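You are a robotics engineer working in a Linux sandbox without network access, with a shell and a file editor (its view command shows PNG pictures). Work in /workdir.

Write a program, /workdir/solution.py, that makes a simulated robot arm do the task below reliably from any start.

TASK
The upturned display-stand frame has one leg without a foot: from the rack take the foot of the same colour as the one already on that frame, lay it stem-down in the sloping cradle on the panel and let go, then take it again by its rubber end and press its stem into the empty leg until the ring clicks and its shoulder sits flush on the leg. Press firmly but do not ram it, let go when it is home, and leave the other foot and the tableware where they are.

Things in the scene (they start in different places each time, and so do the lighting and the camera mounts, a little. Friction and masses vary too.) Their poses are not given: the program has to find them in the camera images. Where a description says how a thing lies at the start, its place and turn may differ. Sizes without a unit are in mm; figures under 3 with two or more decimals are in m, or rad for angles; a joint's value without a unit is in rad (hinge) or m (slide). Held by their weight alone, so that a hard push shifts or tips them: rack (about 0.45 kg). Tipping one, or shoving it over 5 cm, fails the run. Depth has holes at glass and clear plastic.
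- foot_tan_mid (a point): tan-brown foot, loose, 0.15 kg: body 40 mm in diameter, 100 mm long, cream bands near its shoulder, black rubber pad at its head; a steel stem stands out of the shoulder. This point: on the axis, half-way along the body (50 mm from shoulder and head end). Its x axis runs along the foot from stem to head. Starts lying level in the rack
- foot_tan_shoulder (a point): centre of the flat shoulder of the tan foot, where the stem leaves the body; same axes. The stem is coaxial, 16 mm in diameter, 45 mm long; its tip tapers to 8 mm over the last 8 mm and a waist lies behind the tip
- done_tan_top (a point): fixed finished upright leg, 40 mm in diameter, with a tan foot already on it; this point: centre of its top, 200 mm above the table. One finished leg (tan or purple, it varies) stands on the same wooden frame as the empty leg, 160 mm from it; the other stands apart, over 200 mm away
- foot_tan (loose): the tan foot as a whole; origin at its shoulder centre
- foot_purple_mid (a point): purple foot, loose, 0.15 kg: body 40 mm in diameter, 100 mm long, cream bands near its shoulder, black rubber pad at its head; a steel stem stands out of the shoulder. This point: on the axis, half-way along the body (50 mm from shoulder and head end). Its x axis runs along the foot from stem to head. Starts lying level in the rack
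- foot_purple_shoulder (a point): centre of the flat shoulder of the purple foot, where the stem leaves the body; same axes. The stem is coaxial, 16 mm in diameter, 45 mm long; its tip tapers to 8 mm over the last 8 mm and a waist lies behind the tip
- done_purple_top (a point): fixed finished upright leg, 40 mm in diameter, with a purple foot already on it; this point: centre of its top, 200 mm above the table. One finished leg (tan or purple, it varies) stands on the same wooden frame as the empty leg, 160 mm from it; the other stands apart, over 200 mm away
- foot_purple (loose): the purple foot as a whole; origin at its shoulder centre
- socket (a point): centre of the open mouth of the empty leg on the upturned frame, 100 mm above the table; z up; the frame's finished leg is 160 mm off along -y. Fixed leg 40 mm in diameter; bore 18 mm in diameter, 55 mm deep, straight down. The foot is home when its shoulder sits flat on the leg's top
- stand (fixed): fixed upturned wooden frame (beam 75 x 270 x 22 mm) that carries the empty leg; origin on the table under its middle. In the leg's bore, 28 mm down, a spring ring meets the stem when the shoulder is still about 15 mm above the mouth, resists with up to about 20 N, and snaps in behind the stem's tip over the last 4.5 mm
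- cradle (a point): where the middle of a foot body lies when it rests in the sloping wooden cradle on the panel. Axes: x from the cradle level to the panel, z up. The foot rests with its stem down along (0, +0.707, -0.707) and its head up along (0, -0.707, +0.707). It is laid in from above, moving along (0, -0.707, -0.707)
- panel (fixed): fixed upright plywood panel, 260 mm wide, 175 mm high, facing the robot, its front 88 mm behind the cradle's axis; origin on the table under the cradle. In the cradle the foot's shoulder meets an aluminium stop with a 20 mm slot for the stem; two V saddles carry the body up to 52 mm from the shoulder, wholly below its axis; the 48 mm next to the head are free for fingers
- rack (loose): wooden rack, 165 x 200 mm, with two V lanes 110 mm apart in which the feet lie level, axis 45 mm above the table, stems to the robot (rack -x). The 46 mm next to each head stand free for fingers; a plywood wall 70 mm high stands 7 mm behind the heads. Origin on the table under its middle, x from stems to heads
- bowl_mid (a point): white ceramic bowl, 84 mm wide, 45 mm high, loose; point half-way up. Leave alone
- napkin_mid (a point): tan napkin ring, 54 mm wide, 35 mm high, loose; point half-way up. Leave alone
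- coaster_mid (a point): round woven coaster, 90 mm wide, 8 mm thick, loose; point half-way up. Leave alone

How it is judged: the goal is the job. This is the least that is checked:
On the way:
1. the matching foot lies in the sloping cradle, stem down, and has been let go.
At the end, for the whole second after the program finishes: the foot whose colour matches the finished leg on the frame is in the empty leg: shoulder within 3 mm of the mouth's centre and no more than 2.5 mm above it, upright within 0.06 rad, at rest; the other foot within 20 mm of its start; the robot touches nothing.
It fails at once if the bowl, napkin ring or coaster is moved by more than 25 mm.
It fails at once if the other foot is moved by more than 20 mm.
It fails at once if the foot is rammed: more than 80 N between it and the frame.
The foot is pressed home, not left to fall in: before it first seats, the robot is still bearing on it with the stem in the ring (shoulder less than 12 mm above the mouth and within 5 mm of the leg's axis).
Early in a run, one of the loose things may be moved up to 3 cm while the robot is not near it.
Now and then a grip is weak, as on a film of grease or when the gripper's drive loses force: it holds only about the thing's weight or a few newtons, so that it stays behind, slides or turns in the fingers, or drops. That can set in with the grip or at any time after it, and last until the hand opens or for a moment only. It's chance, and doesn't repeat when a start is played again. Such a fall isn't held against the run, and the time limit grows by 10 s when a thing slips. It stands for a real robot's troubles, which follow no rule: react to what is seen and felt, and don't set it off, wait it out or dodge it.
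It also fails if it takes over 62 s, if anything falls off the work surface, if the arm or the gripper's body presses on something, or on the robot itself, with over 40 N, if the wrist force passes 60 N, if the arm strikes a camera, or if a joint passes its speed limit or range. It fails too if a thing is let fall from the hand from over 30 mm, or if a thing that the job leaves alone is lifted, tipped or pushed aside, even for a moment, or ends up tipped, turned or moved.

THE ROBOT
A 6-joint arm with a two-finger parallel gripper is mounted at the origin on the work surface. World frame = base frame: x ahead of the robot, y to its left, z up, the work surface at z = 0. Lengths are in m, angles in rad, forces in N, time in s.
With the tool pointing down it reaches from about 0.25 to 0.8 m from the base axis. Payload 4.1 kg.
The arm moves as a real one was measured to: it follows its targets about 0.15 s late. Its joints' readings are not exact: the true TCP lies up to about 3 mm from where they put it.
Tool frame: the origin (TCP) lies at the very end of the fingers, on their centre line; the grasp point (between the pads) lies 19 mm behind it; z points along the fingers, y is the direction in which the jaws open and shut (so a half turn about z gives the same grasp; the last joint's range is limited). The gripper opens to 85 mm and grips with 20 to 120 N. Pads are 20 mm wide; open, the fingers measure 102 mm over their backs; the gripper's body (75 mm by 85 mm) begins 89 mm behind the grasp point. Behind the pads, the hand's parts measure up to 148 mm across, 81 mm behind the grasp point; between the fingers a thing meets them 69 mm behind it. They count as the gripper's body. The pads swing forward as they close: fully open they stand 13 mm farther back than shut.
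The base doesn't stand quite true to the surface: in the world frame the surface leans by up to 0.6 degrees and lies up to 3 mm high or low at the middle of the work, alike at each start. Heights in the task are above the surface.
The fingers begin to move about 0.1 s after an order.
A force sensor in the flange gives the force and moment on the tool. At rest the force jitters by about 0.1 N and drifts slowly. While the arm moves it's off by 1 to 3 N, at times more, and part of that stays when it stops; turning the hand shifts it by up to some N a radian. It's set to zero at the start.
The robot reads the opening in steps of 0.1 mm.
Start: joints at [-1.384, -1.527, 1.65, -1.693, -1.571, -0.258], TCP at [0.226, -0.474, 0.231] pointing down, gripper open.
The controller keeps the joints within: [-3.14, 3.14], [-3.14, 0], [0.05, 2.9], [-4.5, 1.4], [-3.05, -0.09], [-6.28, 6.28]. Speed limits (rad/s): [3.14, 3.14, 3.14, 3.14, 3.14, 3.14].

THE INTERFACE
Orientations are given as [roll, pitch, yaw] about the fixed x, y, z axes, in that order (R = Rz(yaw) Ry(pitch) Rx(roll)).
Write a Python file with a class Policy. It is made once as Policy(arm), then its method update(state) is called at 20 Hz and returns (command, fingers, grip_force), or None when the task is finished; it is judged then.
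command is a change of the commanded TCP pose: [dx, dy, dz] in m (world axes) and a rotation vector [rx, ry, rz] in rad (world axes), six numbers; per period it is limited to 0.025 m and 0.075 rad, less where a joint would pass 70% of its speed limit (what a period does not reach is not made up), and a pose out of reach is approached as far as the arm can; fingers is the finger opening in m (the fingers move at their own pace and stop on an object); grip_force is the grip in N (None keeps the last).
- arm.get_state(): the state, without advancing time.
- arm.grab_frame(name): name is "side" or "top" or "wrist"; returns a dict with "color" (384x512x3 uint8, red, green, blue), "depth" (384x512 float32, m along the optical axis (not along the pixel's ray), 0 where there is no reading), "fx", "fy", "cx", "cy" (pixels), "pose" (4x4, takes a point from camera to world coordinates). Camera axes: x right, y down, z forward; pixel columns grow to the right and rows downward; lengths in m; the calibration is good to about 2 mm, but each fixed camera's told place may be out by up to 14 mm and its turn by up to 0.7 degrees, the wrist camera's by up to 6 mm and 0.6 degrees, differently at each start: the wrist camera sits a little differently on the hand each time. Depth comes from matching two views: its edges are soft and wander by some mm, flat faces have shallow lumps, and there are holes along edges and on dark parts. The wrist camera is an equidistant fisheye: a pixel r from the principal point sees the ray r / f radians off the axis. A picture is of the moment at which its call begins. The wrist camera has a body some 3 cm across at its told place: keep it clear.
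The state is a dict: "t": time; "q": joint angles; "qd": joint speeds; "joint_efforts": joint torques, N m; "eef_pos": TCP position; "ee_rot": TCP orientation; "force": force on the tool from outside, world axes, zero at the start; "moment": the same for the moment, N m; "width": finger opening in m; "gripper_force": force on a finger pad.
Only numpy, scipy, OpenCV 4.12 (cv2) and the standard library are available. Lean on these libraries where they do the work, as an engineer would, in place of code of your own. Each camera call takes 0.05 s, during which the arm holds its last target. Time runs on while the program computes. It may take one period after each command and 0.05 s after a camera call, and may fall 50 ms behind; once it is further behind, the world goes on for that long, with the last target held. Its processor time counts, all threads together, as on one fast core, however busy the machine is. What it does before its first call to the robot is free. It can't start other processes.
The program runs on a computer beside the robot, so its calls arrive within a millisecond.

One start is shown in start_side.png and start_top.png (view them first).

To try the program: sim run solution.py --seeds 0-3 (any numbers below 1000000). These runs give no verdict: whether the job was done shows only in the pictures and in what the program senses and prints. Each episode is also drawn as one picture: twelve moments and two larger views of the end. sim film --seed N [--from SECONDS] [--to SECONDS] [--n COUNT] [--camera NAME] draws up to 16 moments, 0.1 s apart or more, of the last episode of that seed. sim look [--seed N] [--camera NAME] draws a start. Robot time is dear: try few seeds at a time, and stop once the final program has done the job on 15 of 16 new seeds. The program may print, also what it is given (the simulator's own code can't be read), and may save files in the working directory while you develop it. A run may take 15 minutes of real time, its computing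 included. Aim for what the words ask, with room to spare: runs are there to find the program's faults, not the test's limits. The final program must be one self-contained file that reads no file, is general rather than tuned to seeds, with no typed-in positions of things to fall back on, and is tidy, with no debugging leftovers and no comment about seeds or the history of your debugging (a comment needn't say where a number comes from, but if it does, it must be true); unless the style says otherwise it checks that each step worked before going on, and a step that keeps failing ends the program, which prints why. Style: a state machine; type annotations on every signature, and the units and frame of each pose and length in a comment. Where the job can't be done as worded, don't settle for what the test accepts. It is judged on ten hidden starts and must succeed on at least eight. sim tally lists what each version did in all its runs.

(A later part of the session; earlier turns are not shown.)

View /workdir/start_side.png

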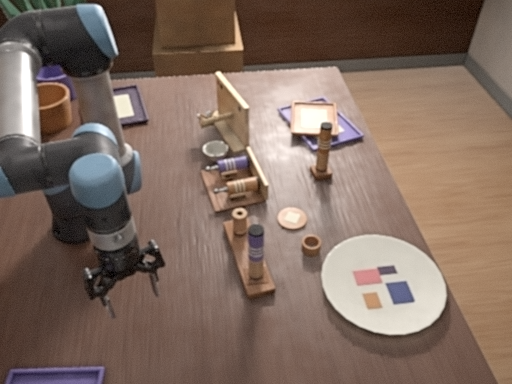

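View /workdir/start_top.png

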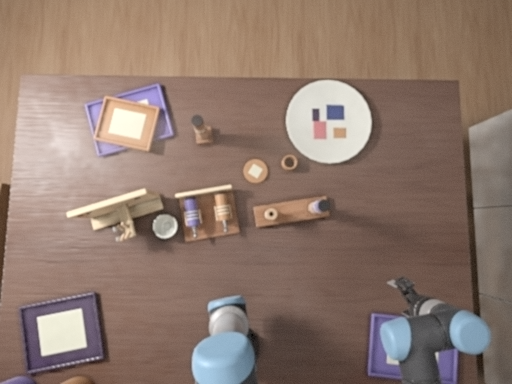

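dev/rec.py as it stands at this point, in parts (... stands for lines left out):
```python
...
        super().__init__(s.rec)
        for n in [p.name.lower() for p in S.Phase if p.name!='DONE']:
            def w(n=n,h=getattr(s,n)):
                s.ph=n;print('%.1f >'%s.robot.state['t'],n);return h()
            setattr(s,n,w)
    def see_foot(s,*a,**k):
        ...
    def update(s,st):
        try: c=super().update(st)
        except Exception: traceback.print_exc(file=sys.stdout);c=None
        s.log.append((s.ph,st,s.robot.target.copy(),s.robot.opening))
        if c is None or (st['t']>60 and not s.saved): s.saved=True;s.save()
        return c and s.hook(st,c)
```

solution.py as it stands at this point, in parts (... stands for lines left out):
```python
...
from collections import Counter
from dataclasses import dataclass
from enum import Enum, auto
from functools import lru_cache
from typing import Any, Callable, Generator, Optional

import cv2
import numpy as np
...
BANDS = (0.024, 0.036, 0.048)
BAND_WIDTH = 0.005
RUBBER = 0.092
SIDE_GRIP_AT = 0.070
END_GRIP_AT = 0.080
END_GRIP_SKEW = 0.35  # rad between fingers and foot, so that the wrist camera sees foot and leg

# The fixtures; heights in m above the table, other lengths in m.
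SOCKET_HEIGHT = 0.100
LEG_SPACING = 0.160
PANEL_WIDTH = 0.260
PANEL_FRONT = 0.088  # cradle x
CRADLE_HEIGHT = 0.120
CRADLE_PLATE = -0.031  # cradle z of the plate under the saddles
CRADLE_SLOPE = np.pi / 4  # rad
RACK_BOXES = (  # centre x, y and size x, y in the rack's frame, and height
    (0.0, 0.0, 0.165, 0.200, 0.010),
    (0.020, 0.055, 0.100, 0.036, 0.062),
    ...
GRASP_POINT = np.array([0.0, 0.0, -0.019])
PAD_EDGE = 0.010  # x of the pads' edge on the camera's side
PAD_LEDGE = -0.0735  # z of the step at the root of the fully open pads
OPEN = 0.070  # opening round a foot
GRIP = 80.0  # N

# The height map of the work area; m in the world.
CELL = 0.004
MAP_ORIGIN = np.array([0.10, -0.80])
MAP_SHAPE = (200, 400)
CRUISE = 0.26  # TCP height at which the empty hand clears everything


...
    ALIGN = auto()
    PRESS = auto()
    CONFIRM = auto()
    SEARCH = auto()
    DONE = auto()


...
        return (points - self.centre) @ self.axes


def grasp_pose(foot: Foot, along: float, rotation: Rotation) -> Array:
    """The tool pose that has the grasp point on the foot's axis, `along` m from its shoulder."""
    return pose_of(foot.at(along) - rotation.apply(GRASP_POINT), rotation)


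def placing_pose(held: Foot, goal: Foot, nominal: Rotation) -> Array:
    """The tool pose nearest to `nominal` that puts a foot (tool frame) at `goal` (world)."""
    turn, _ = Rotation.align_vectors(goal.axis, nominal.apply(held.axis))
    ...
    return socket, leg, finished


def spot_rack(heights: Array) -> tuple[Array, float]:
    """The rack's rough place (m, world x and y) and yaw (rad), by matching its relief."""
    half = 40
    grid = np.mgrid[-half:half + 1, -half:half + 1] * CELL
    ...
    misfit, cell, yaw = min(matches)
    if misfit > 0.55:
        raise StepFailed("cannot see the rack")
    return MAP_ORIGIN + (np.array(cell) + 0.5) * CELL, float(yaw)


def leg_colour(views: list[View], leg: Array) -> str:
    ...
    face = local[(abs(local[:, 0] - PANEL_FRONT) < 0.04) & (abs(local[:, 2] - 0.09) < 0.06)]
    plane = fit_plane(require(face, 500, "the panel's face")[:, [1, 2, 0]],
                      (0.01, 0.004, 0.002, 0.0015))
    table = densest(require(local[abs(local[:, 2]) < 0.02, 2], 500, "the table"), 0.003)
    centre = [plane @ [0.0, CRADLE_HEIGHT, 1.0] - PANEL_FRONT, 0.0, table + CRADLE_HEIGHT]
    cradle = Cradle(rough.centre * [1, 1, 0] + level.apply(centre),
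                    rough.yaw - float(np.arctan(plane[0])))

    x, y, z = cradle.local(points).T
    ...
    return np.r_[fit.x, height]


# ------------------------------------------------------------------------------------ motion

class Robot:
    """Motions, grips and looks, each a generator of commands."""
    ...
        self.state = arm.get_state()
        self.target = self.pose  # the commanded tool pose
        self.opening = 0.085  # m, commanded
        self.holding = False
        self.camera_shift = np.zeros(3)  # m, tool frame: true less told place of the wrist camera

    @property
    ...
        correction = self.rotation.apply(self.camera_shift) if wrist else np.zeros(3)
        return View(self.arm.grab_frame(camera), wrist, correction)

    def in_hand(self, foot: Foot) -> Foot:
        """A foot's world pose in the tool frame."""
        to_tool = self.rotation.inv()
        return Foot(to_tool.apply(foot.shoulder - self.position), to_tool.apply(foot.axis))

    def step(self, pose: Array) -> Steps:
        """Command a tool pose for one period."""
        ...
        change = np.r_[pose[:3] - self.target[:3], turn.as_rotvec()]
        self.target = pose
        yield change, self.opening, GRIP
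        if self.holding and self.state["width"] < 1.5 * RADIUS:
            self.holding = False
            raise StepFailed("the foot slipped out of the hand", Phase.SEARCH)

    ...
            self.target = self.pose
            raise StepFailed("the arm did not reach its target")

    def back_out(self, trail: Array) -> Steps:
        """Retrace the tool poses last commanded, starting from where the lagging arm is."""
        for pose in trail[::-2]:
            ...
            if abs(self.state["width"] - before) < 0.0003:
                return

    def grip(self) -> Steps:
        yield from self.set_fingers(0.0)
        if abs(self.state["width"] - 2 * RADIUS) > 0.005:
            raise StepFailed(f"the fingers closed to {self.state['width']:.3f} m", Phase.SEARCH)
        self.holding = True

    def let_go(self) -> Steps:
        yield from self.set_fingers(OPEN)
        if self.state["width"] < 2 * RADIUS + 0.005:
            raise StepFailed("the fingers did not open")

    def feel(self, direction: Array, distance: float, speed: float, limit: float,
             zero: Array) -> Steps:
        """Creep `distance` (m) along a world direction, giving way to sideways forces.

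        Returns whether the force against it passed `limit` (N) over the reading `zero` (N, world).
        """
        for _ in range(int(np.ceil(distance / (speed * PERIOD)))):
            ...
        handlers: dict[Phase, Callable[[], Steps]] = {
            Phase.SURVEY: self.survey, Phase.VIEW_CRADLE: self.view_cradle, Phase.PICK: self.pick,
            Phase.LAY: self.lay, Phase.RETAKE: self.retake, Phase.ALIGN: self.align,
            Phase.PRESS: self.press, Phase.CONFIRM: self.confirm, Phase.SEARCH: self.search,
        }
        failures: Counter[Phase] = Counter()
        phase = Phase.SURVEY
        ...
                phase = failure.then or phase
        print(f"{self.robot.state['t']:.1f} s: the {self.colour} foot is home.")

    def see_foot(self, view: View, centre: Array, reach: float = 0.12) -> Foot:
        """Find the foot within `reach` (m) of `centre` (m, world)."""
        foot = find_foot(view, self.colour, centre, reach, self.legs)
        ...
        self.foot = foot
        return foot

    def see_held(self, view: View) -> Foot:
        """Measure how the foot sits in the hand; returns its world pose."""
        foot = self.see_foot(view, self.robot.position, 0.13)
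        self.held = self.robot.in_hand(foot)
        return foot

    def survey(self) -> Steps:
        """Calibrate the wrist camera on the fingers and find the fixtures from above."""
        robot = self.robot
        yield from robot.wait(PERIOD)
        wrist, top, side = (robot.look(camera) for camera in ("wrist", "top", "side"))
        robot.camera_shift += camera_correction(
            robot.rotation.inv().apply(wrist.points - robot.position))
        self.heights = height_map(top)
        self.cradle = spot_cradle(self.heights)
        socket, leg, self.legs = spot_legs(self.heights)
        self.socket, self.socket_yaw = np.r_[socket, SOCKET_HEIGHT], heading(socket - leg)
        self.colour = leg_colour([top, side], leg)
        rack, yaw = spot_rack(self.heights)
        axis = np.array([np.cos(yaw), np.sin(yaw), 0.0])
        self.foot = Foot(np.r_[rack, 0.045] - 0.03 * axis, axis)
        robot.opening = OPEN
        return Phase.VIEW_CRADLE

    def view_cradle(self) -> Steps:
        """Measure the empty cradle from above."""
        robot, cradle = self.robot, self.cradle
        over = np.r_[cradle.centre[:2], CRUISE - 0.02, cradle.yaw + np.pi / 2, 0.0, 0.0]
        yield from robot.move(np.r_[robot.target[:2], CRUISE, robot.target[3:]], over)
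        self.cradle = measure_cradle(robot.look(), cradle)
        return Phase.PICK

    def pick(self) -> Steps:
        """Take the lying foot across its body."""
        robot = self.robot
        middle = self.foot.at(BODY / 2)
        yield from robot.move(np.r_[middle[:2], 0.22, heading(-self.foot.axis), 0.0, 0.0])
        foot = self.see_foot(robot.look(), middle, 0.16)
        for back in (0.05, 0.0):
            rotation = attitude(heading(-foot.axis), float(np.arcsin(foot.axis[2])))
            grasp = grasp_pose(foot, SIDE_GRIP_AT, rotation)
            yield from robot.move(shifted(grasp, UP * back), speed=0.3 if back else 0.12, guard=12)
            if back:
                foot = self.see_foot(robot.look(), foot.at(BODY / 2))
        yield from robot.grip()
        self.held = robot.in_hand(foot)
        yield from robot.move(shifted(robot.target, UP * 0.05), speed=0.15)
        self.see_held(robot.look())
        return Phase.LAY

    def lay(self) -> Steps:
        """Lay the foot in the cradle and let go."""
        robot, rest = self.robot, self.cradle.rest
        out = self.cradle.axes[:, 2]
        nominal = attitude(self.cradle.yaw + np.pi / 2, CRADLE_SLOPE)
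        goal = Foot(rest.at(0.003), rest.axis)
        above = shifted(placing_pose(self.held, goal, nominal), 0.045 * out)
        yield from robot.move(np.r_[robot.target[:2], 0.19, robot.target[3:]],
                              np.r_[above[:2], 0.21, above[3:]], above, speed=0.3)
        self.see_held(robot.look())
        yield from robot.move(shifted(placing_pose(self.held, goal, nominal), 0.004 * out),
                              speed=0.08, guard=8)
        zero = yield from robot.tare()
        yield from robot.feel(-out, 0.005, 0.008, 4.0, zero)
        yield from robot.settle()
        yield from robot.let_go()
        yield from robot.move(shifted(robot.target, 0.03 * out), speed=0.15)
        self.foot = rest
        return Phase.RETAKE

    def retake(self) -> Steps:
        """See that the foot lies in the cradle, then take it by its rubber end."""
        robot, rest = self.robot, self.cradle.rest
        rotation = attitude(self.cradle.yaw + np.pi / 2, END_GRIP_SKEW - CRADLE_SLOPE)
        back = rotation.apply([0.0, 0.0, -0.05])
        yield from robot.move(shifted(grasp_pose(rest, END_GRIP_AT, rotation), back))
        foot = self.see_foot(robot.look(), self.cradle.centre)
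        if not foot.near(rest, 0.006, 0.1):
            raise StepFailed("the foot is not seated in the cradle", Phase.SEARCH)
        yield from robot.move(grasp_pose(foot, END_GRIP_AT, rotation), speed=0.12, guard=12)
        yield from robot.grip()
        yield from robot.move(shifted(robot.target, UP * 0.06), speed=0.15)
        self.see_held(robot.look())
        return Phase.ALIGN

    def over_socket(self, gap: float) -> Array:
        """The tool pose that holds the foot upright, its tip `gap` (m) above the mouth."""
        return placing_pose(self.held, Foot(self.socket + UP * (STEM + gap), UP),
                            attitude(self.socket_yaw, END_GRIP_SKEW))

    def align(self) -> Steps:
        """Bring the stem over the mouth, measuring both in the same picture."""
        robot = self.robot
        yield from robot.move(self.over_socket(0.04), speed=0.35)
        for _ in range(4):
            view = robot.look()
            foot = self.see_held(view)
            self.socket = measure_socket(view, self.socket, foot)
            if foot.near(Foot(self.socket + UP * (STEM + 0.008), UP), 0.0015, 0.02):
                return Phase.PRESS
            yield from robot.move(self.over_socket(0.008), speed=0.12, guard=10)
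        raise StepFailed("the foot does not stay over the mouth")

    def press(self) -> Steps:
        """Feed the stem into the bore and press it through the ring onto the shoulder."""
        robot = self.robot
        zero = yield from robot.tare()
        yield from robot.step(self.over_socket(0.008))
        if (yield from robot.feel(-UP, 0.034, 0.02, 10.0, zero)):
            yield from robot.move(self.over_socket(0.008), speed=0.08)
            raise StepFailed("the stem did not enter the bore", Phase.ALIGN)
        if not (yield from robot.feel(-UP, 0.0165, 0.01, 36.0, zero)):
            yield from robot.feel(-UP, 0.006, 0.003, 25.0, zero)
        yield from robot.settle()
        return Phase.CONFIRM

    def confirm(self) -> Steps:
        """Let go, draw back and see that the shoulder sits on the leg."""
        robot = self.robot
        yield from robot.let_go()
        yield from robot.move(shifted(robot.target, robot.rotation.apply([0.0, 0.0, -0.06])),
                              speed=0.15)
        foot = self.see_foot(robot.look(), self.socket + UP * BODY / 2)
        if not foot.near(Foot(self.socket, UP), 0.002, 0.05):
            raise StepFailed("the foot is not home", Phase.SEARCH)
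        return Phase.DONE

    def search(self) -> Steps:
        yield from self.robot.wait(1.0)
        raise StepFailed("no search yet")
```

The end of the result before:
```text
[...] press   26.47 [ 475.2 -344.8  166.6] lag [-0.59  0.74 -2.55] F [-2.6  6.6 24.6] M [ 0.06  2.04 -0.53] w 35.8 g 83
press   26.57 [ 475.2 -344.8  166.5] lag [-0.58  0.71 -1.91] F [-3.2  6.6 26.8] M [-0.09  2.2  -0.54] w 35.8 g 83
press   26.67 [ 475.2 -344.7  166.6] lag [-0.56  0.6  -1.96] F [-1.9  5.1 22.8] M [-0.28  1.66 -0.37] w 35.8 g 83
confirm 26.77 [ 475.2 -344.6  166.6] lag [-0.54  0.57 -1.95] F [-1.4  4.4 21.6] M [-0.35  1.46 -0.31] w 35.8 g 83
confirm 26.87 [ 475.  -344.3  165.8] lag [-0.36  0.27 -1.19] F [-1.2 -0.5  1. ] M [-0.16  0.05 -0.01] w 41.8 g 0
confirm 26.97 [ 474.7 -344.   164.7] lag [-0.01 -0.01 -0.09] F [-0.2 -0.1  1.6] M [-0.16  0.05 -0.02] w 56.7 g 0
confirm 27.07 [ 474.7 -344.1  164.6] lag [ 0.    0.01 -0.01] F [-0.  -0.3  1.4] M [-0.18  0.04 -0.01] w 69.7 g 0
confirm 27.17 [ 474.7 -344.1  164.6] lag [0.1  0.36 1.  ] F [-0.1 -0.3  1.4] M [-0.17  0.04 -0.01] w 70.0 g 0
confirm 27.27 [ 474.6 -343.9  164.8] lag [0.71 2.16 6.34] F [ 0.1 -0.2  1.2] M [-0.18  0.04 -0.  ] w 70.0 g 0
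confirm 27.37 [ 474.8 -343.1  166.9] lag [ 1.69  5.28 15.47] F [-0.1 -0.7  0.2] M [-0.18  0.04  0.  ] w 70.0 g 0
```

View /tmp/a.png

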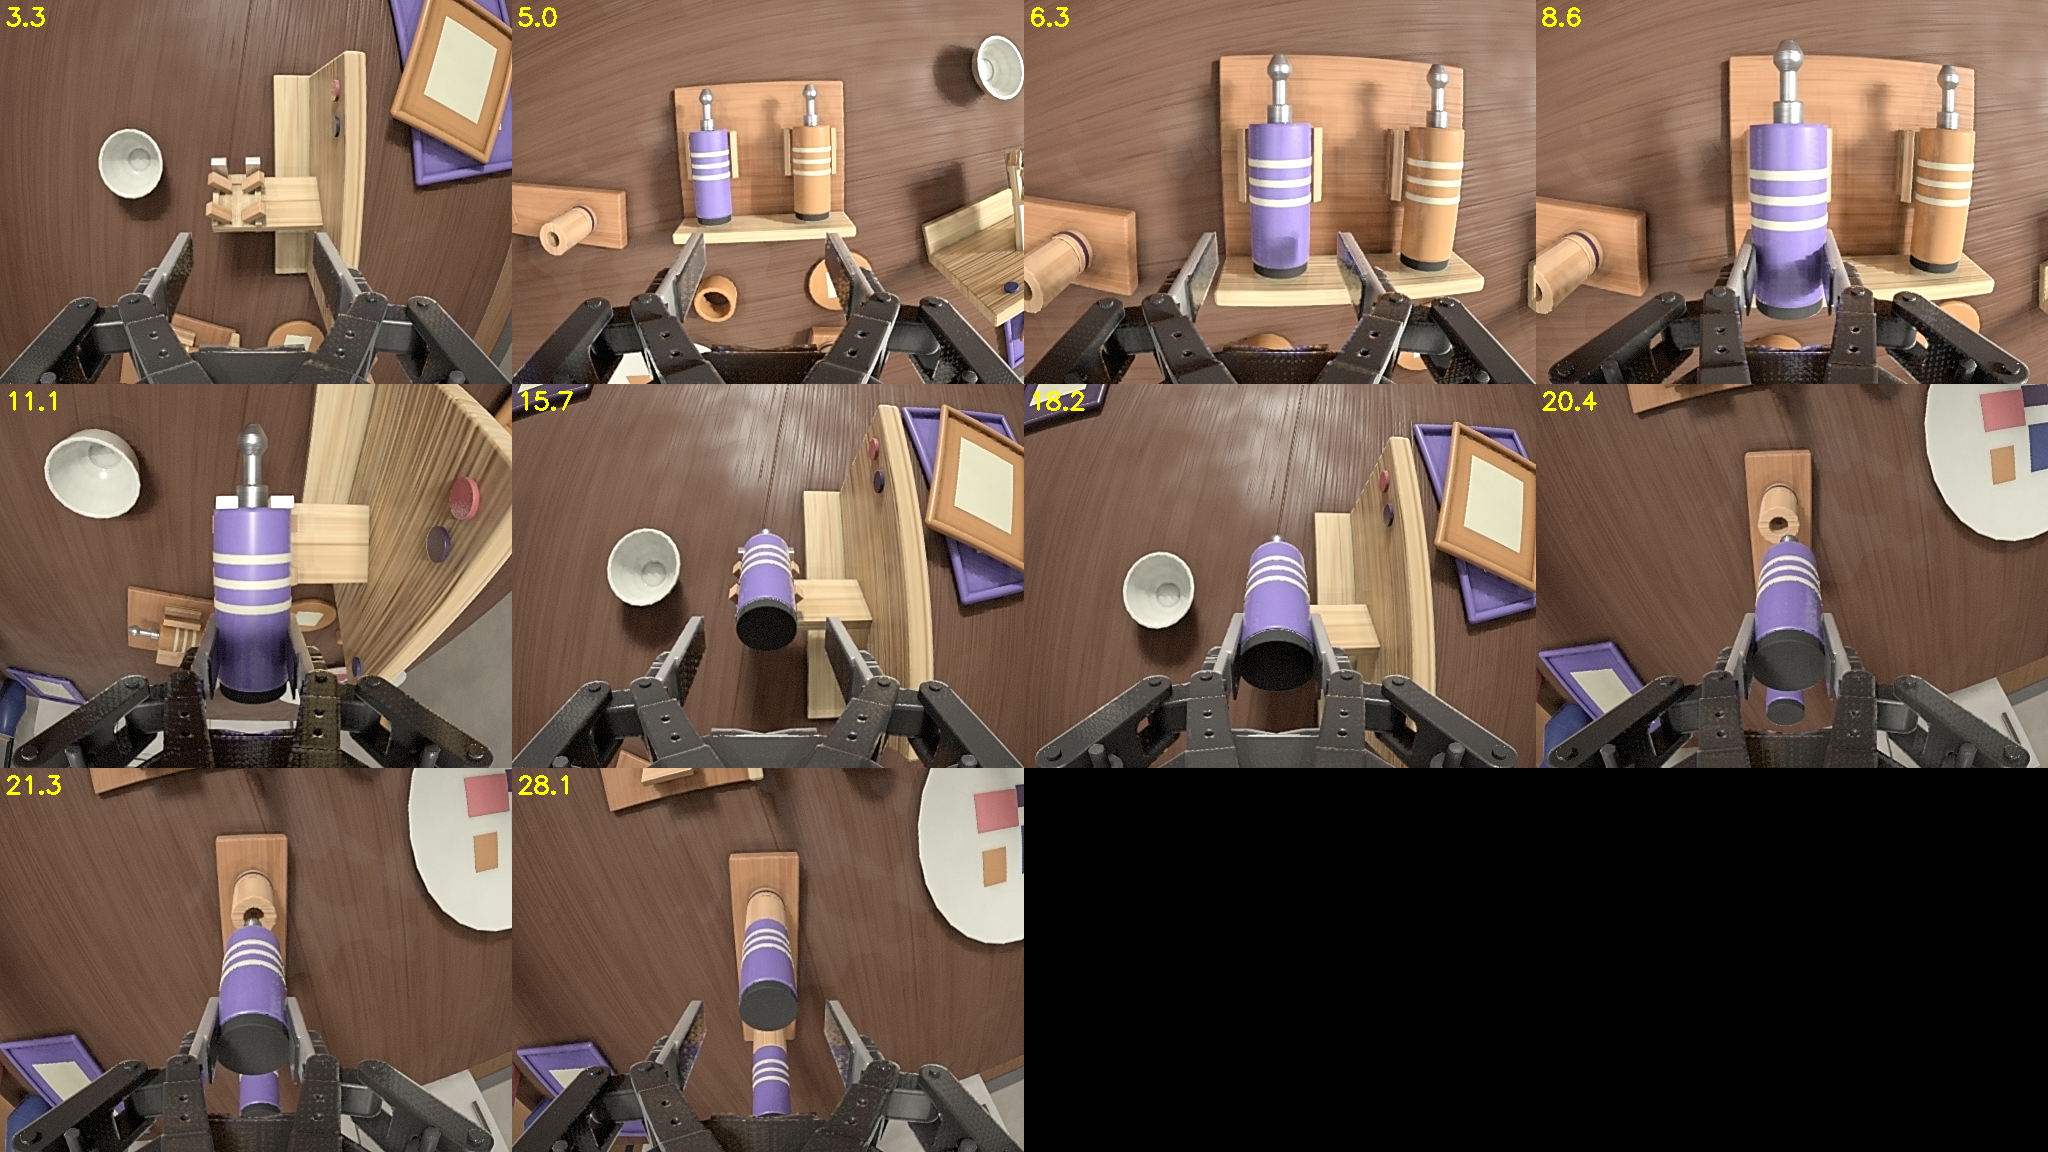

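```bash
cd /workdir; cp solution.py dev/v1.py; python3 - <<'E'
t=open('solution.py').read()
def rep(a,b):
    global t
    assert t.count(a)==1,a
    t=t.replace(a,b)
rep("from functools import lru_cache\n","from functools import lru_cache\nfrom itertools import product\n")
rep("SIDE_GRIP_AT = 0.070","SIDE_GRIP_AT = 0.072")
rep("""OPEN = 0.070  # opening round a foot
GRIP = 80.0  # N
""","""CAMERA = np.array([0.070, 0.0, -0.189])
OPEN = 0.070  # opening round a foot
NARROW = 0.052  # the same where room is short
HOLDING = (0.028, 0.045)  # openings read with the body between the yielding pads
GRIP = 80.0  # N
""")
rep("CRUISE = 0.26  # TCP height at which the empty hand clears everything","CRUISE = 0.24  # TCP height at which the hand clears everything\nREACH = (0.28, 0.75)  # comfortable distances of the TCP from the base axis")
rep("    SEARCH = auto()\n","    SET_DOWN = auto()\n    SEARCH = auto()\n")
rep('''def grasp_pose(foot: Foot, along: float, rotation: Rotation) -> Array:
    """The tool pose that has the grasp point on the foot's axis, `along` m from its shoulder."""
    return pose_of(foot.at(along) - rotation.apply(GRASP_POINT), rotation)


''','''def gripped(along: float, skew: float) -> Foot:
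    """A foot in the tool frame, held `along` m from its shoulder, `skew` rad off the fingers."""
    axis = -np.array([np.sin(skew), 0.0, np.cos(skew)])
    return Foot(GRASP_POINT - along * axis, axis)


def drawn_back(pose: Array, distance: float) -> Array:
    """A tool pose moved back along the fingers (m)."""
    return shifted(pose, attitude(*pose[3:]).apply([0.0, 0.0, -distance]))


def overhead(place: Array, yaw: float) -> Array:
    """The tool pose for looking down on a place (m, world), as near as the arm reaches."""
    radius = np.clip(np.linalg.norm(place[:2]), *REACH)
    return np.r_[radius * unit(place[:2]), CRUISE, yaw, 0.0, 0.0]


''')
rep('''# ------------------------------------------------------------------------------------ motion
''','''def table_height(view: View, place: Array) -> float:
    """The table's z (m, world) around a place (m, world)."""
    near = np.linalg.norm(view.points[:, :2] - place[:2], axis=1) < 0.2
    return densest(require(view.points[near & (abs(view.points[:, 2]) < 0.015), 2], 300,
                           "the table"), 0.003)


def new_things(before: Array, now: Array) -> list[Array]:
    """Places (m, world x and y) where something as low as a lying foot has appeared."""
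    risen = (now - cv2.dilate(before, np.ones((3, 3))) > 0.018) & (now < 0.11)
    risen &= cv2.dilate(now, np.ones((5, 5))) < 0.24
    found = [b for b in blobs(now, cv2.morphologyEx(risen.astype(np.uint8), cv2.MORPH_OPEN,
                                                    np.ones((4, 4))) > 0) if b.length > 0.04]
    return [b.centre for b in sorted(found, key=lambda b: abs(b.length - BODY))]


# ---------------------------------------------------------------------------------- planning

def tallest(heights: Array, start: Array, end: Array, margin: float) -> float:
    """The greatest height (m) on the map within `margin` (m) of a stretch (m, world)."""
    mask = np.zeros(MAP_SHAPE, np.uint8)
    ends = (((point[:2] - MAP_ORIGIN) / CELL).astype(int)[::-1].tolist() for point in (start, end))
    cv2.line(mask, *ends, 1, round(2 * margin / CELL))
    return float(heights[mask > 0].max(initial=0.0))


def free_spot(heights: Array, near: Array) -> Array:
    """The nearest place (m, world) where a foot can lie square to the arm on the bare table."""
    smooth = cv2.blur(heights, (5, 5))
    spots = [np.array([radius * np.cos(bearing), radius * np.sin(bearing), 0.0])
             for radius, bearing in product(np.arange(0.29, 0.6, 0.03), np.arange(-1.1, 1.11, 0.1))]
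    for spot in sorted(spots, key=lambda spot: np.linalg.norm(spot - near)):
        half = 0.08 * unit(np.cross(UP, spot))
        if tallest(smooth, spot - half, spot + half, 0.085) < 0.009:
            return spot
    raise StepFailed("there is no room on the table to put the foot down")


def inside_hand(points: Array, opening: float) -> Array:
    """Which points (m, tool frame) the hand sweeps through as it comes in along its fingers."""
    half = opening / 2
    outline = (  # half sizes in x and y, and z of the front, from fingertips to wrist and camera
        (0.013, half + 0.011, 0.002), (0.016, half + 0.022, -0.045), (0.022, half + 0.036, -0.075),
        (0.045, 0.048, -0.100), (0.095, 0.070, -0.165))
    x, y, z = abs(points[:, 0]), abs(points[:, 1]), points[:, 2]
    return np.any([(x < size_x) & (y < size_y) & (z < front)
                   for size_x, size_y, front in outline], axis=0)


def plan_side_grip(foot: Foot, points: Array, table: float) -> tuple[Array, float]:
    """The tool pose and opening (m) for taking a lying foot clear of the points (m, world)."""
    points = points[np.linalg.norm(points - foot.at(BODY / 2), axis=1) < 0.3]
    along, out = foot.coordinates(points)
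    own = (np.linalg.norm(out, axis=1) < RADIUS + 0.006) & (along > -0.055) & (along < BODY + 0.005)
    points = points[~own & (points[:, 2] > table + 0.005)][::3]
    slope = float(np.arcsin(foot.axis[2]))
    choices = product((SIDE_GRIP_AT, 0.082, 0.066, 0.045, 0.025), (0.0, -0.35, 0.35, -0.7, 0.7),
                      (0.0, -0.25, 0.25, -0.5, 0.5), (0.0, 0.006, 0.011), (OPEN, NARROW))

    def awkwardness(choice: tuple[float, ...]) -> float:
        place, lean, roll, shallow, opening = choice
        return (25 * abs(place - SIDE_GRIP_AT) + 0.5 * abs(lean) + abs(slope + lean) + abs(roll)
                + 20 * shallow + 8 * (OPEN - opening))

    for place, lean, roll, shallow, opening in sorted(choices, key=awkwardness):
        rotation = (Rotation.from_rotvec(roll * foot.axis)
                    * attitude(heading(-foot.axis), slope + lean))
        position = foot.at(place) - rotation.apply(GRASP_POINT + [0.0, 0.0, shallow])
        lowest = position[2] - abs(rotation.as_matrix()[2]) @ [0.01, opening / 2 + 0.008, 0.0]
        if lowest > table + 0.003 and inside_hand(
                rotation.inv().apply(points - position), opening).sum() < 10:
            return pose_of(position, rotation), opening
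    raise StepFailed("there is no room for the fingers round the foot")


def fits_cradle(held: Foot) -> bool:
    """Whether a foot held so (tool frame) can be laid in with the fingers clear of the saddles."""
    along, out = held.coordinates(GRASP_POINT)
    skew = np.arctan2(-held.axis[0], -held.axis[2])
    return bool(0.062 < along < 0.1 and np.linalg.norm(out) < 0.016 and -0.1 < skew < 2.0)


# ------------------------------------------------------------------------------------ motion
''')
rep('''    table = densest(require(local[abs(local[:, 2]) < 0.02, 2], 500, "the table"), 0.003)
    centre = [plane @ [0.0, CRADLE_HEIGHT, 1.0] - PANEL_FRONT, 0.0, table + CRADLE_HEIGHT]
''','''    centre = [plane @ [0.0, CRADLE_HEIGHT, 1.0] - PANEL_FRONT, 0.0,
              table_height(view, rough.centre) + CRADLE_HEIGHT]
''')
rep('self.state["width"] < 1.5 * RADIUS','self.state["width"] < HOLDING[0]')
rep('''    def in_hand(self, foot''','''    def in_tool(self, points: Array) -> Array:
        """World points in the tool frame (m)."""
        return self.rotation.inv().apply(points - self.position)

    def in_hand(self, foot''')
rep('''        to_tool = self.rotation.inv()
        return Foot(to_tool.apply(foot.shoulder - self.position), to_tool.apply(foot.axis))
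''','''        return Foot(self.in_tool(foot.shoulder), self.rotation.inv().apply(foot.axis))
''')
rep('''    def back_out(''','''    def travel(self, pose: Array, height: float = CRUISE, speed: float = 0.45) -> Steps:
        """Go to a tool pose up, over and down, the TCP at least `height` (m, world) on the way."""
        ends = [np.r_[end[:2], max(end[2], height), end[3:]] for end in (self.target, pose)]
        yield from self.move(*ends, pose, speed=speed)

    def back_out(''')
a=t.index('    def grip(self)');b=t.index('    def feel(')
t=t[:a]+'''    def grip(self) -> Steps:
        """Close on the foot and check the opening and the force on the pads."""
        yield from self.set_fingers(0.0)
        width, force = self.state["width"], self.state["gripper_force"]
        if not HOLDING[0] < width < HOLDING[1] or force < GRIP / 4:
            raise StepFailed(f"poor grip: {width * 1000:.0f} mm, {force:.0f} N", Phase.SEARCH)
        self.holding = True

    def let_go(self, retreat: float) -> Steps:
        """Open and draw back along the fingers (m)."""
        yield from self.set_fingers(self.clearance)
        if self.state["width"] < HOLDING[1]:
            raise StepFailed("the fingers did not open")
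        yield from self.move(drawn_back(self.target, retreat), speed=0.15)

'''+t[b:]
rep('''        self.holding = False
        self.camera_shift''','''        self.clearance = OPEN  # m, the opening there is room for round the foot
        self.holding = False
        self.camera_shift''')
rep('''Phase.CONFIRM: self.confirm, Phase.SEARCH: self.search,
''','''Phase.CONFIRM: self.confirm, Phase.SET_DOWN: self.set_down,
            Phase.SEARCH: self.search,
''')
a=t.index('    def see_held(')
t=t[:a]+'''    def see_held(self, view: View) -> Foot:
        """Measure how the foot sits in the hand; returns its world pose."""
        robot = self.robot
        foot = find_foot(view, self.colour, robot.position, 0.14, self.legs)
        if foot is not None:
            self.foot, self.held = foot, robot.in_hand(foot)
            along, out = self.held.coordinates(GRASP_POINT)
            if np.linalg.norm(out) < 0.045 and 0.0 < along < BODY + 0.03:
                return foot
        between_pads = (abs(robot.in_tool(view.points) - GRASP_POINT) < [0.03, 0.012, 0.045])
        if between_pads.all(axis=1).sum() < 300:
            raise StepFailed("the foot is no longer in the hand", Phase.SEARCH)
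        sight = unit(CAMERA - GRASP_POINT)  # a foot shows no bands when it is seen end-on
        self.held = Foot(GRASP_POINT - END_GRIP_AT * sight, sight)
        raise StepFailed("the foot has turned out of sight in the hand", Phase.SET_DOWN)

    def take(self, foot: Foot, pose: Array, lift: Array) -> Steps:
        """Grip the foot at a tool pose and lift it a little along a world direction.

        A foot that does not come along as it was gripped is put back.
        """
        robot = self.robot
        yield from robot.move(pose, speed=0.12, guard=12)
        yield from robot.grip()
        expected = robot.in_hand(foot)
        yield from robot.move(shifted(pose, 0.025 * lift), speed=0.12)
        lifted = self.see_held(robot.look())
        if not self.held.near(expected, 0.01, 0.1):
            along = expected.coordinates(GRASP_POINT)[0]
            risen = np.clip((lifted.at(along) - foot.at(along)) @ lift - 0.002, 0.0, 0.025)
            yield from robot.move(shifted(robot.target, -risen * lift), speed=0.08)
            raise StepFailed("the foot slipped as it was lifted", Phase.SEARCH)

    def in_cradle(self, foot: Foot) -> bool:
        return foot.near(self.cradle.rest, 0.006, 0.1)

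    def in_socket(self, foot: Foot) -> bool:
        """Whether the stem's tip is down in the bore."""
        tip = foot.at(-STEM) - self.socket
        return bool(np.linalg.norm(tip[:2]) < 0.009 and tip[2] < -0.015 and foot.axis[2] > 0.9)

    def is_home(self, foot: Foot) -> bool:
        return bool(foot.near(Foot(self.socket, UP), 0.004, 0.055)
                    and foot.shoulder[2] - self.socket[2] < 0.002)

    def survey(self) -> Steps:
        """Calibrate the wrist camera on the fingers and find the fixtures from above."""
        robot = self.robot
        yield from robot.wait(PERIOD)
        wrist, top, side = (robot.look(camera) for camera in ("wrist", "top", "side"))
        robot.camera_shift += camera_correction(robot.in_tool(wrist.points))
        self.heights = height_map(top)
        self.cradle = spot_cradle(self.heights)
        socket, leg, self.legs = spot_legs(self.heights)
        self.socket, self.socket_yaw = np.r_[socket, SOCKET_HEIGHT], heading(socket - leg)
        self.colour = leg_colour([top, side], leg)
        self.foot = spot_rack(self.heights)
        return Phase.VIEW_CRADLE

    def view_cradle(self) -> Steps:
        """Measure the empty cradle from above."""
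        yield from self.robot.travel(overhead(self.cradle.centre, self.cradle.yaw + np.pi / 2))
        self.cradle = measure_cradle(self.robot.look(), self.cradle)
        return Phase.PICK

    def pick(self) -> Steps:
        """Take the lying foot across its body, near the head."""
        robot = self.robot
        yield from robot.travel(overhead(self.foot.at(BODY / 2), heading(-self.foot.axis)))
        view = robot.look()
        foot = self.see_foot(view, self.foot.at(BODY / 2), 0.17)
        table = table_height(view, foot.shoulder)
        around = view.points[view.points[:, 2] < robot.position[2] - 0.02]
        for _ in range(3):
            pose, robot.clearance = plan_side_grip(foot, around, table)
            robot.opening = robot.clearance
            hover = drawn_back(pose, 0.05)
            yield from robot.move(np.r_[hover[:2], robot.target[2], hover[3:]], hover, speed=0.3)
            before, foot = foot, self.see_foot(robot.look(), foot.at(BODY / 2))
            if foot.near(before, 0.006, 0.08):
                correction = foot.at(SIDE_GRIP_AT) - before.at(SIDE_GRIP_AT)
                yield from self.take(foot, shifted(pose, correction), UP)
                return Phase.LAY
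            along, out = before.coordinates(around)
            around = around[(np.linalg.norm(out, axis=1) > RADIUS + 0.006) | (abs(along) > BODY)]
        raise StepFailed("the foot does not lie still")

    def lay(self) -> Steps:
        """Lay the foot in the cradle and let go."""
        robot, rest, out = self.robot, self.cradle.rest, self.cradle.axes[:, 2]
        nominal = attitude(self.cradle.yaw + np.pi / 2, CRADLE_SLOPE)

        def laying(offset: Array) -> Array:
            """The tool pose with the foot this far (m, world) from just short of the stop."""
            return placing_pose(self.held, Foot(rest.at(0.003) + offset, rest.axis), nominal)

        for _ in range(2):
            if not fits_cradle(self.held):
                raise StepFailed("the foot is held too badly for the cradle", Phase.SET_DOWN)
            yield from robot.travel(laying(0.12 * UP), speed=0.35)
            before = self.held
            self.see_held(robot.look())
            if self.held.near(before, 0.008, 0.08):
                break
        else:
            raise StepFailed("the foot is loose in the fingers", Phase.SET_DOWN)
        yield from robot.move(laying(0.03 * out), speed=0.25, guard=10)
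        before = self.held
        self.see_held(robot.look())
        if not self.held.near(before, 0.005, 0.06):
            raise StepFailed("the foot slipped above the cradle")
        yield from robot.move(laying(0.003 * out), speed=0.08, guard=10)
        zero = yield from robot.tare()
        yield from robot.feel(-out, 0.004, 0.008, 4.0, zero)
        yield from robot.settle()
        if not self.see_held(robot.look()).near(rest, 0.008, 0.15):
            raise StepFailed("the foot did not go into the saddles")
        robot.clearance = OPEN
        yield from robot.let_go(0.03)
        self.foot = rest
        return Phase.RETAKE

    def retake(self) -> Steps:
        """Take the foot by its rubber end: from the cradle, or from the leg if it stuck there."""
        robot, held = self.robot, gripped(END_GRIP_AT, END_GRIP_SKEW)
        from_leg = self.in_socket(self.foot)
        nominal = (attitude(self.socket_yaw, END_GRIP_SKEW) if from_leg else
                   attitude(self.cradle.yaw + np.pi / 2, END_GRIP_SKEW - CRADLE_SLOPE))
        robot.opening = robot.clearance = OPEN
        hover = drawn_back(placing_pose(held, self.foot, nominal), 0.05)
        if np.linalg.norm(hover[:3] - robot.position) > 0.1:
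            yield from robot.travel(hover)
        else:
            yield from robot.move(hover)
        foot = self.see_foot(robot.look(), self.foot.at(BODY / 2))
        if not (self.in_socket(foot) if from_leg else self.in_cradle(foot)):
            raise StepFailed("the foot does not lie as it was left", Phase.SEARCH)
        yield from self.take(foot, placing_pose(held, foot, nominal), foot.axis if from_leg else UP)
        return Phase.ALIGN

    def upright(self, tip: Array) -> Array:
        """The tool pose that holds the foot upright with its stem's tip at a point (m, world)."""
        return placing_pose(self.held, Foot(tip + UP * STEM, UP),
                            attitude(self.socket_yaw, END_GRIP_SKEW))

    def align(self) -> Steps:
        """Bring the stem over the mouth, measuring both in the same picture."""
        robot, start = self.robot, self.foot.at(END_GRIP_AT)
        height = tallest(self.heights, start, self.socket, 0.045) + 0.035
        yield from robot.move(shifted(robot.target, 0.05 * UP),
                              self.upright(np.r_[start[:2], height]),
                              self.upright(np.r_[self.socket[:2], height]), speed=0.35)
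        for _ in range(4):
            view = robot.look()
            foot = self.see_held(view)
            self.socket = measure_socket(view, self.socket, foot)
            tip = self.socket + UP * HOVER
            if foot.near(Foot(tip + UP * STEM, UP), 0.0025, 0.02):
                return Phase.PRESS
            yield from robot.move(self.upright(tip), speed=0.12, guard=10)
        raise StepFailed("the foot does not stay over the mouth")

    def press(self) -> Steps:
        """Feed the stem into the bore and press it through the ring onto the shoulder."""
        robot = self.robot
        yield from robot.step(self.upright(self.socket + UP * HOVER))
        zero = yield from robot.tare()
        travel = HOVER + STEM  # until the shoulder meets the leg
        if (yield from robot.feel(-UP, travel - 0.019, 0.025, 10.0, zero)):
            raise StepFailed("the stem did not enter the bore", Phase.ALIGN)
        if not (yield from robot.feel(-UP, 0.0175, 0.012, 35.0, zero)):
            yield from robot.feel(-UP, 0.006, 0.005, 26.0, zero)
        yield from robot.settle()
        if not self.in_socket(self.see_held(robot.look())):
            raise StepFailed("the stem is not in the bore", Phase.ALIGN)
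        return Phase.CONFIRM

    def confirm(self) -> Steps:
        """Let go, draw back and see that the shoulder sits on the leg."""
        yield from self.robot.let_go(0.06)
        foot = self.see_foot(self.robot.look(), self.socket + UP * BODY / 2)
        if not self.is_home(foot):
            raise StepFailed(f"the shoulder is {(foot.shoulder - self.socket)[2] * 1000:.0f} mm up",
                             Phase.RETAKE if self.in_socket(foot) else Phase.SEARCH)
        return Phase.DONE

    def set_down(self) -> Steps:
        """Put a badly held foot on the table: tip first, then swinging down about the tip."""
        robot = self.robot
        spot = free_spot(self.heights, robot.position * [1, 1, 0])
        ahead = unit(np.cross(UP, spot))
        tilt = np.clip(np.arctan2(-self.held.axis[0], -self.held.axis[2]) - np.pi / 2, -0.5, 0.5)
        yield from robot.travel(np.r_[spot[:2], 0.17, heading(ahead), tilt, 0.0], CRUISE + 0.04, 0.3)
        view = robot.look()
        try:
            self.see_held(view)
        except StepFailed as failure:
            if failure.then is Phase.SEARCH:
                raise
        lever = robot.rotation.apply(GRASP_POINT - self.held.at(-STEM))
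        length, rise = np.linalg.norm(lever), np.arctan2(lever[2], -lever @ ahead)
        tip = spot + 0.06 * ahead + UP * (table_height(view, spot) + 0.002)
        flat = np.arcsin(0.027 / length)
        arc = [tip + length * (np.sin(angle) * UP - np.cos(angle) * ahead)
               for angle in np.linspace(max(rise, flat), flat, 6)]
        poses = [np.r_[point - robot.rotation.apply(GRASP_POINT), robot.target[3:]] for point in arc]
        yield from robot.move(shifted(poses[0], 0.015 * UP), speed=0.2)
        yield from robot.move(*poses, speed=0.1)
        self.foot = Foot(tip - STEM * ahead, -ahead)
        robot.clearance = OPEN
        yield from robot.let_go(0.05)
        return Phase.PICK

    def lookouts(self) -> Generator[Array, None, None]:
        """Places (m, world) to look for a lost foot: here, what is new from above, round about."""
        here = self.robot.position
        yield here
        for turn in range(4):
            yield from new_things(self.heights, height_map(self.robot.look("top")))[:1]
            bearing = heading(here) + np.pi * (1 + turn / 2)
            yield here + 0.2 * np.array([np.cos(bearing), np.sin(bearing), 0.0])

    def search(self) -> Steps:
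        """Find the foot again, wait for it to lie still, and go on from how it lies."""
        robot = self.robot
        yield from robot.let_go(0.04)
        for place in self.lookouts():
            yield from robot.travel(overhead(place, robot.target[3]))
            foot = None
            for _ in range(10):
                before, foot = foot, find_foot(robot.look(), self.colour, robot.position * [1, 1, 0],
                                               0.4, self.legs)
                if foot is None or (before is not None and foot.near(before, 0.004, 0.06)):
                    break
                yield from robot.wait(0.2)
            if foot is not None:
                self.foot = foot
                if self.is_home(foot):
                    return Phase.CONFIRM
                return Phase.RETAKE if self.in_cradle(foot) or self.in_socket(foot) else Phase.PICK
        raise StepFailed("the foot is nowhere to be seen")
'''
rep("LEG_SPACING = 0.160\n","LEG_SPACING = 0.160\nHOVER = 0.008  # of the stem's tip over the mouth while it is lined up\n")
rep('''def spot_rack(heights: Array) -> tuple[Array, float]:
    """The rack's rough place (m, world x and y) and yaw (rad), by matching its relief."""''','''def spot_rack(heights: Array) -> Foot:
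    """The rough pose of a foot midway between the rack's lanes, by matching the rack's relief."""''')
rep('''    return MAP_ORIGIN + (np.array(cell) + 0.5) * CELL, float(yaw)
''','''    axis = np.array([np.cos(yaw), np.sin(yaw), 0.0])
    return Foot(np.r_[MAP_ORIGIN + (np.array(cell) + 0.5) * CELL, RACK_AXIS] - 0.03 * axis, axis)
''')
rep("RACK_BOXES = (","RACK_AXIS = 0.045\nRACK_BOXES = (")
open('solution.py','w').write(t)
t=open('dev/rec.py').read()
a=t.index("    def see_foot");b=t.index("    def save")
t=t[:a]+'''    def say(s,f):
        r=s.robot;h=r.in_hand(f);x=''
        if s.ph in('retake','lay'): x='cradle %s ang %.3f'%((s.cradle.local(f.at(.05))*1000).round(1),S.angle_between(f.axis,s.cradle.rest.axis))
        if s.ph in('align','press','confirm'): x='sock %s'%((f.shoulder-s.socket)*1000).round(1)
        print('   %.1f %s'%(r.state['t'],s.ph),f.shoulder.round(3),f.axis.round(3),'hand',(h.shoulder*1000).round(1),h.axis.round(3),x);return f
    def see_foot(s,*a,**k): return s.say(super().see_foot(*a,**k))
    def see_held(s,*a,**k): return s.say(super().see_held(*a,**k))
'''+t[b:]
t=t.replace("s.ph=n;print('%.1f >'%s.robot.state['t'],n);return h()","s.ph=n;s.t0=s.robot.state['t'];return h()")
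t=t.replace("        s.log.append(","""        if s.robot.holding and st['gripper_force']<50 and s.log[-1][1]['gripper_force']>=50: print('   %.1f !! grip force fell to %.1f'%(st['t'],st['gripper_force']))
        s.log.append(""")
open('dev/rec.py','w').write(t)
E
sim run dev/rec.py --seeds 2-5
```

```text
seed 2: ran (29.92 s, 0.42 s of it while the program computed)
  peaks (forces smoothed over 0.04 s; joint_speed as a share of its limit): {'wrist_N': 28.94, 'joint_speed': 0.58}
  printed:
       5.2 pick [0.432 0.082 0.05 ] [ 1.     0.028 -0.004] hand [ 69.7  48.  190.5] [-1.     0.028  0.004] 
       6.7 pick [0.432 0.082 0.049] [ 0.999  0.035 -0.007] hand [71.9 -0.5 31.5] [-1.     0.008  0.002] 
       8.9 pick [0.432 0.082 0.072] [ 0.999  0.034 -0.005] hand [ 72.1  -0.3 -17.9] [-1.     0.007  0.   ] 
       11.4 lay [0.518 0.257 0.211] [ 0.259 -0.659  0.706] hand [ 72.2  -0.3 -17.9] [-1.     0.006  0.002] cradle [ -0.1 -87.5  84.7] ang 0.002
       12.4 lay [0.51  0.277 0.112] [ 0.26  -0.658  0.707] hand [ 72.2  -0.3 -17.9] [-1.     0.006  0.002] cradle [-0.1 -3.  30.1] ang 0.001
       14.1 lay [0.518 0.258 0.091] [ 0.263 -0.667  0.697] hand [ 72.2  -0.3 -18.9] [-1.     0.007  0.015] cradle [ 0.2 -3.  -0.1] ang 0.014
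       17.0 retake [0.517 0.259 0.088] [ 0.257 -0.656  0.71 ] hand [ 27.6  -0.2 107. ] [-0.34  -0.001 -0.94 ] cradle [-0.3  0.9 -0.2] ang 0.004
       19.1 retake [0.517 0.26  0.112] [ 0.254 -0.662  0.705] hand [27.9  0.3 57. ] [-0.349 -0.005 -0.937] cradle [ -0.3 -15.7  17. ] ang 0.007
       22.0 align [ 0.487 -0.251  0.192] [-0. -0.  1.] hand [28.   0.4 56.9] [-0.349 -0.006 -0.937] sock [ 0.   0.5 92.1]
       22.9 align [ 0.477 -0.252  0.158] [0.    0.002 1.   ] hand [27.6  0.5 56.5] [-0.347 -0.007 -0.938] sock [-0.  -0.1 53.6]
       27.1 press [ 0.478 -0.252  0.105] [-0.002 -0.001  1.   ] hand [27.9  0.4 56.2] [-0.351 -0.004 -0.936] sock [ 0.7 -0.  -0. ]
       28.6 confirm [ 0.477 -0.252  0.105] [0.005 0.006 1.   ] hand [ 26.7   1.3 113.8] [-0.34  -0.004 -0.94 ] sock [0.6 0.2 0.7]
    28.6 s: the purple foot is home.
    saved 92439489
seed 3: ran (30.72 s, 0.23 s of it while the program computed)
  peaks (forces smoothed over 0.04 s; joint_speed as a share of its limit): {'wrist_N': 28.28, 'joint_speed': 0.67}
  printed:
       5.3 pick [ 0.452 -0.003  0.047] [ 0.982  0.19  -0.006] hand [ 54.5  62.8 192.7] [-1.    -0.009  0.006] 
       6.8 pick [ 0.452 -0.002  0.048] [ 0.983  0.185 -0.006] hand [71.4  1.1 30.4] [-1.    -0.005  0.   ] 
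       8.9 pick [ 0.452 -0.002  0.072] [ 0.983  0.181 -0.006] hand [ 72.2   0.5 -18.2] [-1.    -0.008 -0.   ] 
       9.1 !! grip force fell to 17.8
       11.6 lay [0.493 0.273 0.194] [ 0.128 -0.474  0.871] hand [68.3 -0.2  7.4] [-0.963  0.002 -0.269] cradle [ -0.3 -89.7  72.6] ang 0.272
       12.4 lay [0.489 0.294 0.209] [ 0.168 -0.686  0.708] hand [68.3 -0.2  7.5] [-0.963  0.001 -0.27 ] cradle [ -0.1 -87.7  84.7] ang 0.002
       13.4 lay [0.483 0.314 0.111] [ 0.169 -0.687  0.707] hand [68.4 -0.1  7.5] [-0.963 -0.    -0.269] cradle [-0.1 -3.1 30. ] ang 0.001
       15.0 lay [0.489 0.295 0.091] [ 0.169 -0.69   0.704] hand [68.6  0.   7.2] [-0.964 -0.001 -0.265] cradle [ 0.5 -2.8  1.4] ang 0.005
       17.6 retake [0.487 0.297 0.087] [ 0.174 -0.68   0.713] hand [ 28.5  -0.5 107. ] [-0.336  0.006 -0.942] cradle [-0.2  1.2  0.9] ang 0.010
       19.7 retake [0.487 0.298 0.112] [ 0.178 -0.683  0.708] hand [28.  -0.1 56.6] [-0.349  0.003 -0.937] cradle [ -0.3 -15.7  18.4] ang 0.009
       22.9 align [ 0.464 -0.336  0.192] [-0.003  0.001  1.   ] hand [28.1 -0.  56.5] [-0.348 -0.001 -0.938] sock [-0.   0.4 91.8]
       23.7 align [ 0.462 -0.327  0.157] [ 0.    -0.004  1.   ] hand [28.2  0.1 56.2] [-0.351 -0.001 -0.937] sock [ 0.   0.3 53.3]
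       27.9 press [ 0.462 -0.327  0.104] [ 0.001 -0.003  1.   ] hand [28.8 -0.2 56. ] [-0.357  0.003 -0.934] sock [0.1 0.2 0.5]
       29.3 confirm [ 0.462 -0.327  0.104] [0.013 0.011 1.   ] hand [ 27.2   0.3 114.4] [-0.341  0.012 -0.94 ] sock [-0.1  0.1  0.4]
    29.3 s: the tan foot is home.
    saved 92439785
seed 4: ran (29.94 s, 0.39 s of it while the program computed)
  peaks (forces smoothed over 0.04 s; joint_speed as a share of its limit): {'wrist_N': 26.92, 'joint_speed': 0.68}
  printed:
       5.1 pick [ 0.439 -0.008  0.049] [ 0.998 -0.064 -0.004] hand [ 48.   47.1 191.5] [-0.999  0.036  0.004] 
       6.6 pick [ 0.439 -0.007  0.049] [ 0.997 -0.074 -0.007] hand [71.9  1.2 31.1] [-1.    -0.011  0.002] 
       8.7 pick [ 0.439 -0.008  0.072] [ 0.998 -0.07  -0.004] hand [ 71.9   0.4 -18. ] [-1.    -0.006 -0.001] 
       11.3 lay [0.444 0.224 0.211] [ 0.148 -0.692  0.707] hand [ 72.    0.4 -18.1] [-1.    -0.007 -0.001] cradle [ -0.1 -87.7  84.7] ang 0.001
       12.3 lay [0.44  0.244 0.112] [ 0.147 -0.694  0.705] hand [ 72.    0.5 -18.2] [-1.    -0.009  0.002] cradle [-0.1 -3.3 30. ] ang 0.003
       14.0 lay [0.445 0.224 0.092] [ 0.15  -0.696  0.703] hand [ 72.    0.5 -18.6] [-1.    -0.008  0.007] cradle [ 0.4 -3.   0.9] ang 0.006
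       16.9 retake [0.443 0.226 0.087] [ 0.15  -0.684  0.714] hand [ 27.8  -0.6 107.6] [-0.335  0.003 -0.942] cradle [-0.4  1.5  0.2] ang 0.010
       19.0 retake [0.443 0.227 0.111] [ 0.15  -0.682  0.715] hand [27.7 -0.1 57.2] [-0.34  0.   -0.94] cradle [ -0.5 -14.9  17.6] ang 0.012
       22.0 align [ 0.538 -0.333  0.191] [-0.005 -0.007  1.   ] hand [28.1  0.1 56.8] [-0.346 -0.003 -0.938] sock [ 0.1  0.8 91.3]
       22.8 align [ 0.544 -0.334  0.157] [0.007 0.    1.   ] hand [27.9 -0.2 56.9] [-0.344  0.003 -0.939] sock [-0.5  0.  53. ]
       27.1 press [ 0.545 -0.335  0.104] [-0.005  0.002  1.   ] hand [28.1 -0.1 56.8] [-0.345  0.001 -0.939] sock [ 0.6 -0.2 -0. ]
       28.5 confirm [ 0.545 -0.335  0.104] [0.016 0.01  1.   ] hand [ 27.    0.6 114.3] [-0.33   0.016 -0.944] sock [0.6 0.2 0.3]
    28.5 s: the tan foot is home.
    saved 92439546
seed 5: ran (31.33 s, 0.33 s of it while the program computed)
  peaks (forces smoothed over 0.04 s; joint_speed as a share of its limit): {'wrist_N': 29.17, 'joint_speed': 0.69}
  printed:
       5.2 pick [0.428 0.031 0.048] [ 0.99   0.139 -0.013] hand [ 60.5  53.  192.3] [-0.999  0.039  0.013] 
       6.8 pick [0.43  0.032 0.048] [ 0.991  0.134 -0.011] hand [66.1  0.6  6.6] [-0.94  -0.005  0.34 ] 
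       9.0 pick [0.43  0.032 0.072] [ 0.991  0.131 -0.01 ] hand [ 67.9   0.5 -42.8] [-0.941 -0.008  0.339] 
    11.6 s, LAY: the arm did not reach its target
       12.3 lay [0.509 0.353 0.21 ] [ 0.242 -0.665  0.706] hand [ 67.8   0.5 -42.9] [-0.94  -0.008  0.341] cradle [ -0.  -87.9  84.9] ang 0.002
       13.3 lay [0.502 0.373 0.111] [ 0.24  -0.664  0.708] hand [ 67.7   0.6 -42.8] [-0.941 -0.01   0.34 ] cradle [-0.  -3.4 30.2] ang 0.002
       15.0 lay [0.509 0.355 0.091] [ 0.243 -0.665  0.706] hand [ 67.9   0.6 -43. ] [-0.94  -0.008  0.342] cradle [ 0.3 -2.9  1.5] ang 0.002
       18.1 retake [0.508 0.356 0.087] [ 0.245 -0.664  0.707] hand [ 28.5  -0.7 107.1] [-0.344  0.003 -0.939] cradle [-0.5  1.1  0.6] ang 0.003
       20.2 retake [0.507 0.356 0.112] [ 0.247 -0.663  0.707] hand [27.4 -0.3 56.7] [-0.343  0.002 -0.939] cradle [ -0.7 -16.   18. ] ang 0.005
       23.5 align [ 0.52  -0.277  0.192] [-0.004 -0.004  1.   ] hand [27.7  0.  56.2] [-0.347 -0.002 -0.938] sock [ 0.4  0.6 92.2]
       24.3 align [ 0.523 -0.278  0.156] [0.004 0.004 1.   ] hand [27.4 -0.2 56.4] [-0.342  0.002 -0.94 ] sock [-0.3 -0.1 53.2]
       28.5 press [ 0.523 -0.278  0.103] [0.001 0.    1.   ] hand [27.8 -0.6 56.8] [-0.345  0.007 -0.939] sock [0.1 0.  0.2]
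       29.9 confirm [ 0.524 -0.277  0.104] [0.006 0.001 1.   ] hand [ 26.6   0.5 114.1] [-0.341  0.008 -0.94 ] sock [0.4 0.4 0.9]
    29.9 s: the tan foot is home.
    saved 92439588
seed 2 drawn, picture: /workdir/pics/film_16_2.png
seed 3 drawn, picture: /workdir/pics/film_16_3.png
seed 4 drawn, picture: /workdir/pics/film_16_4.png
seed 5 drawn, picture: /workdir/pics/film_16_5.png
4 run
```

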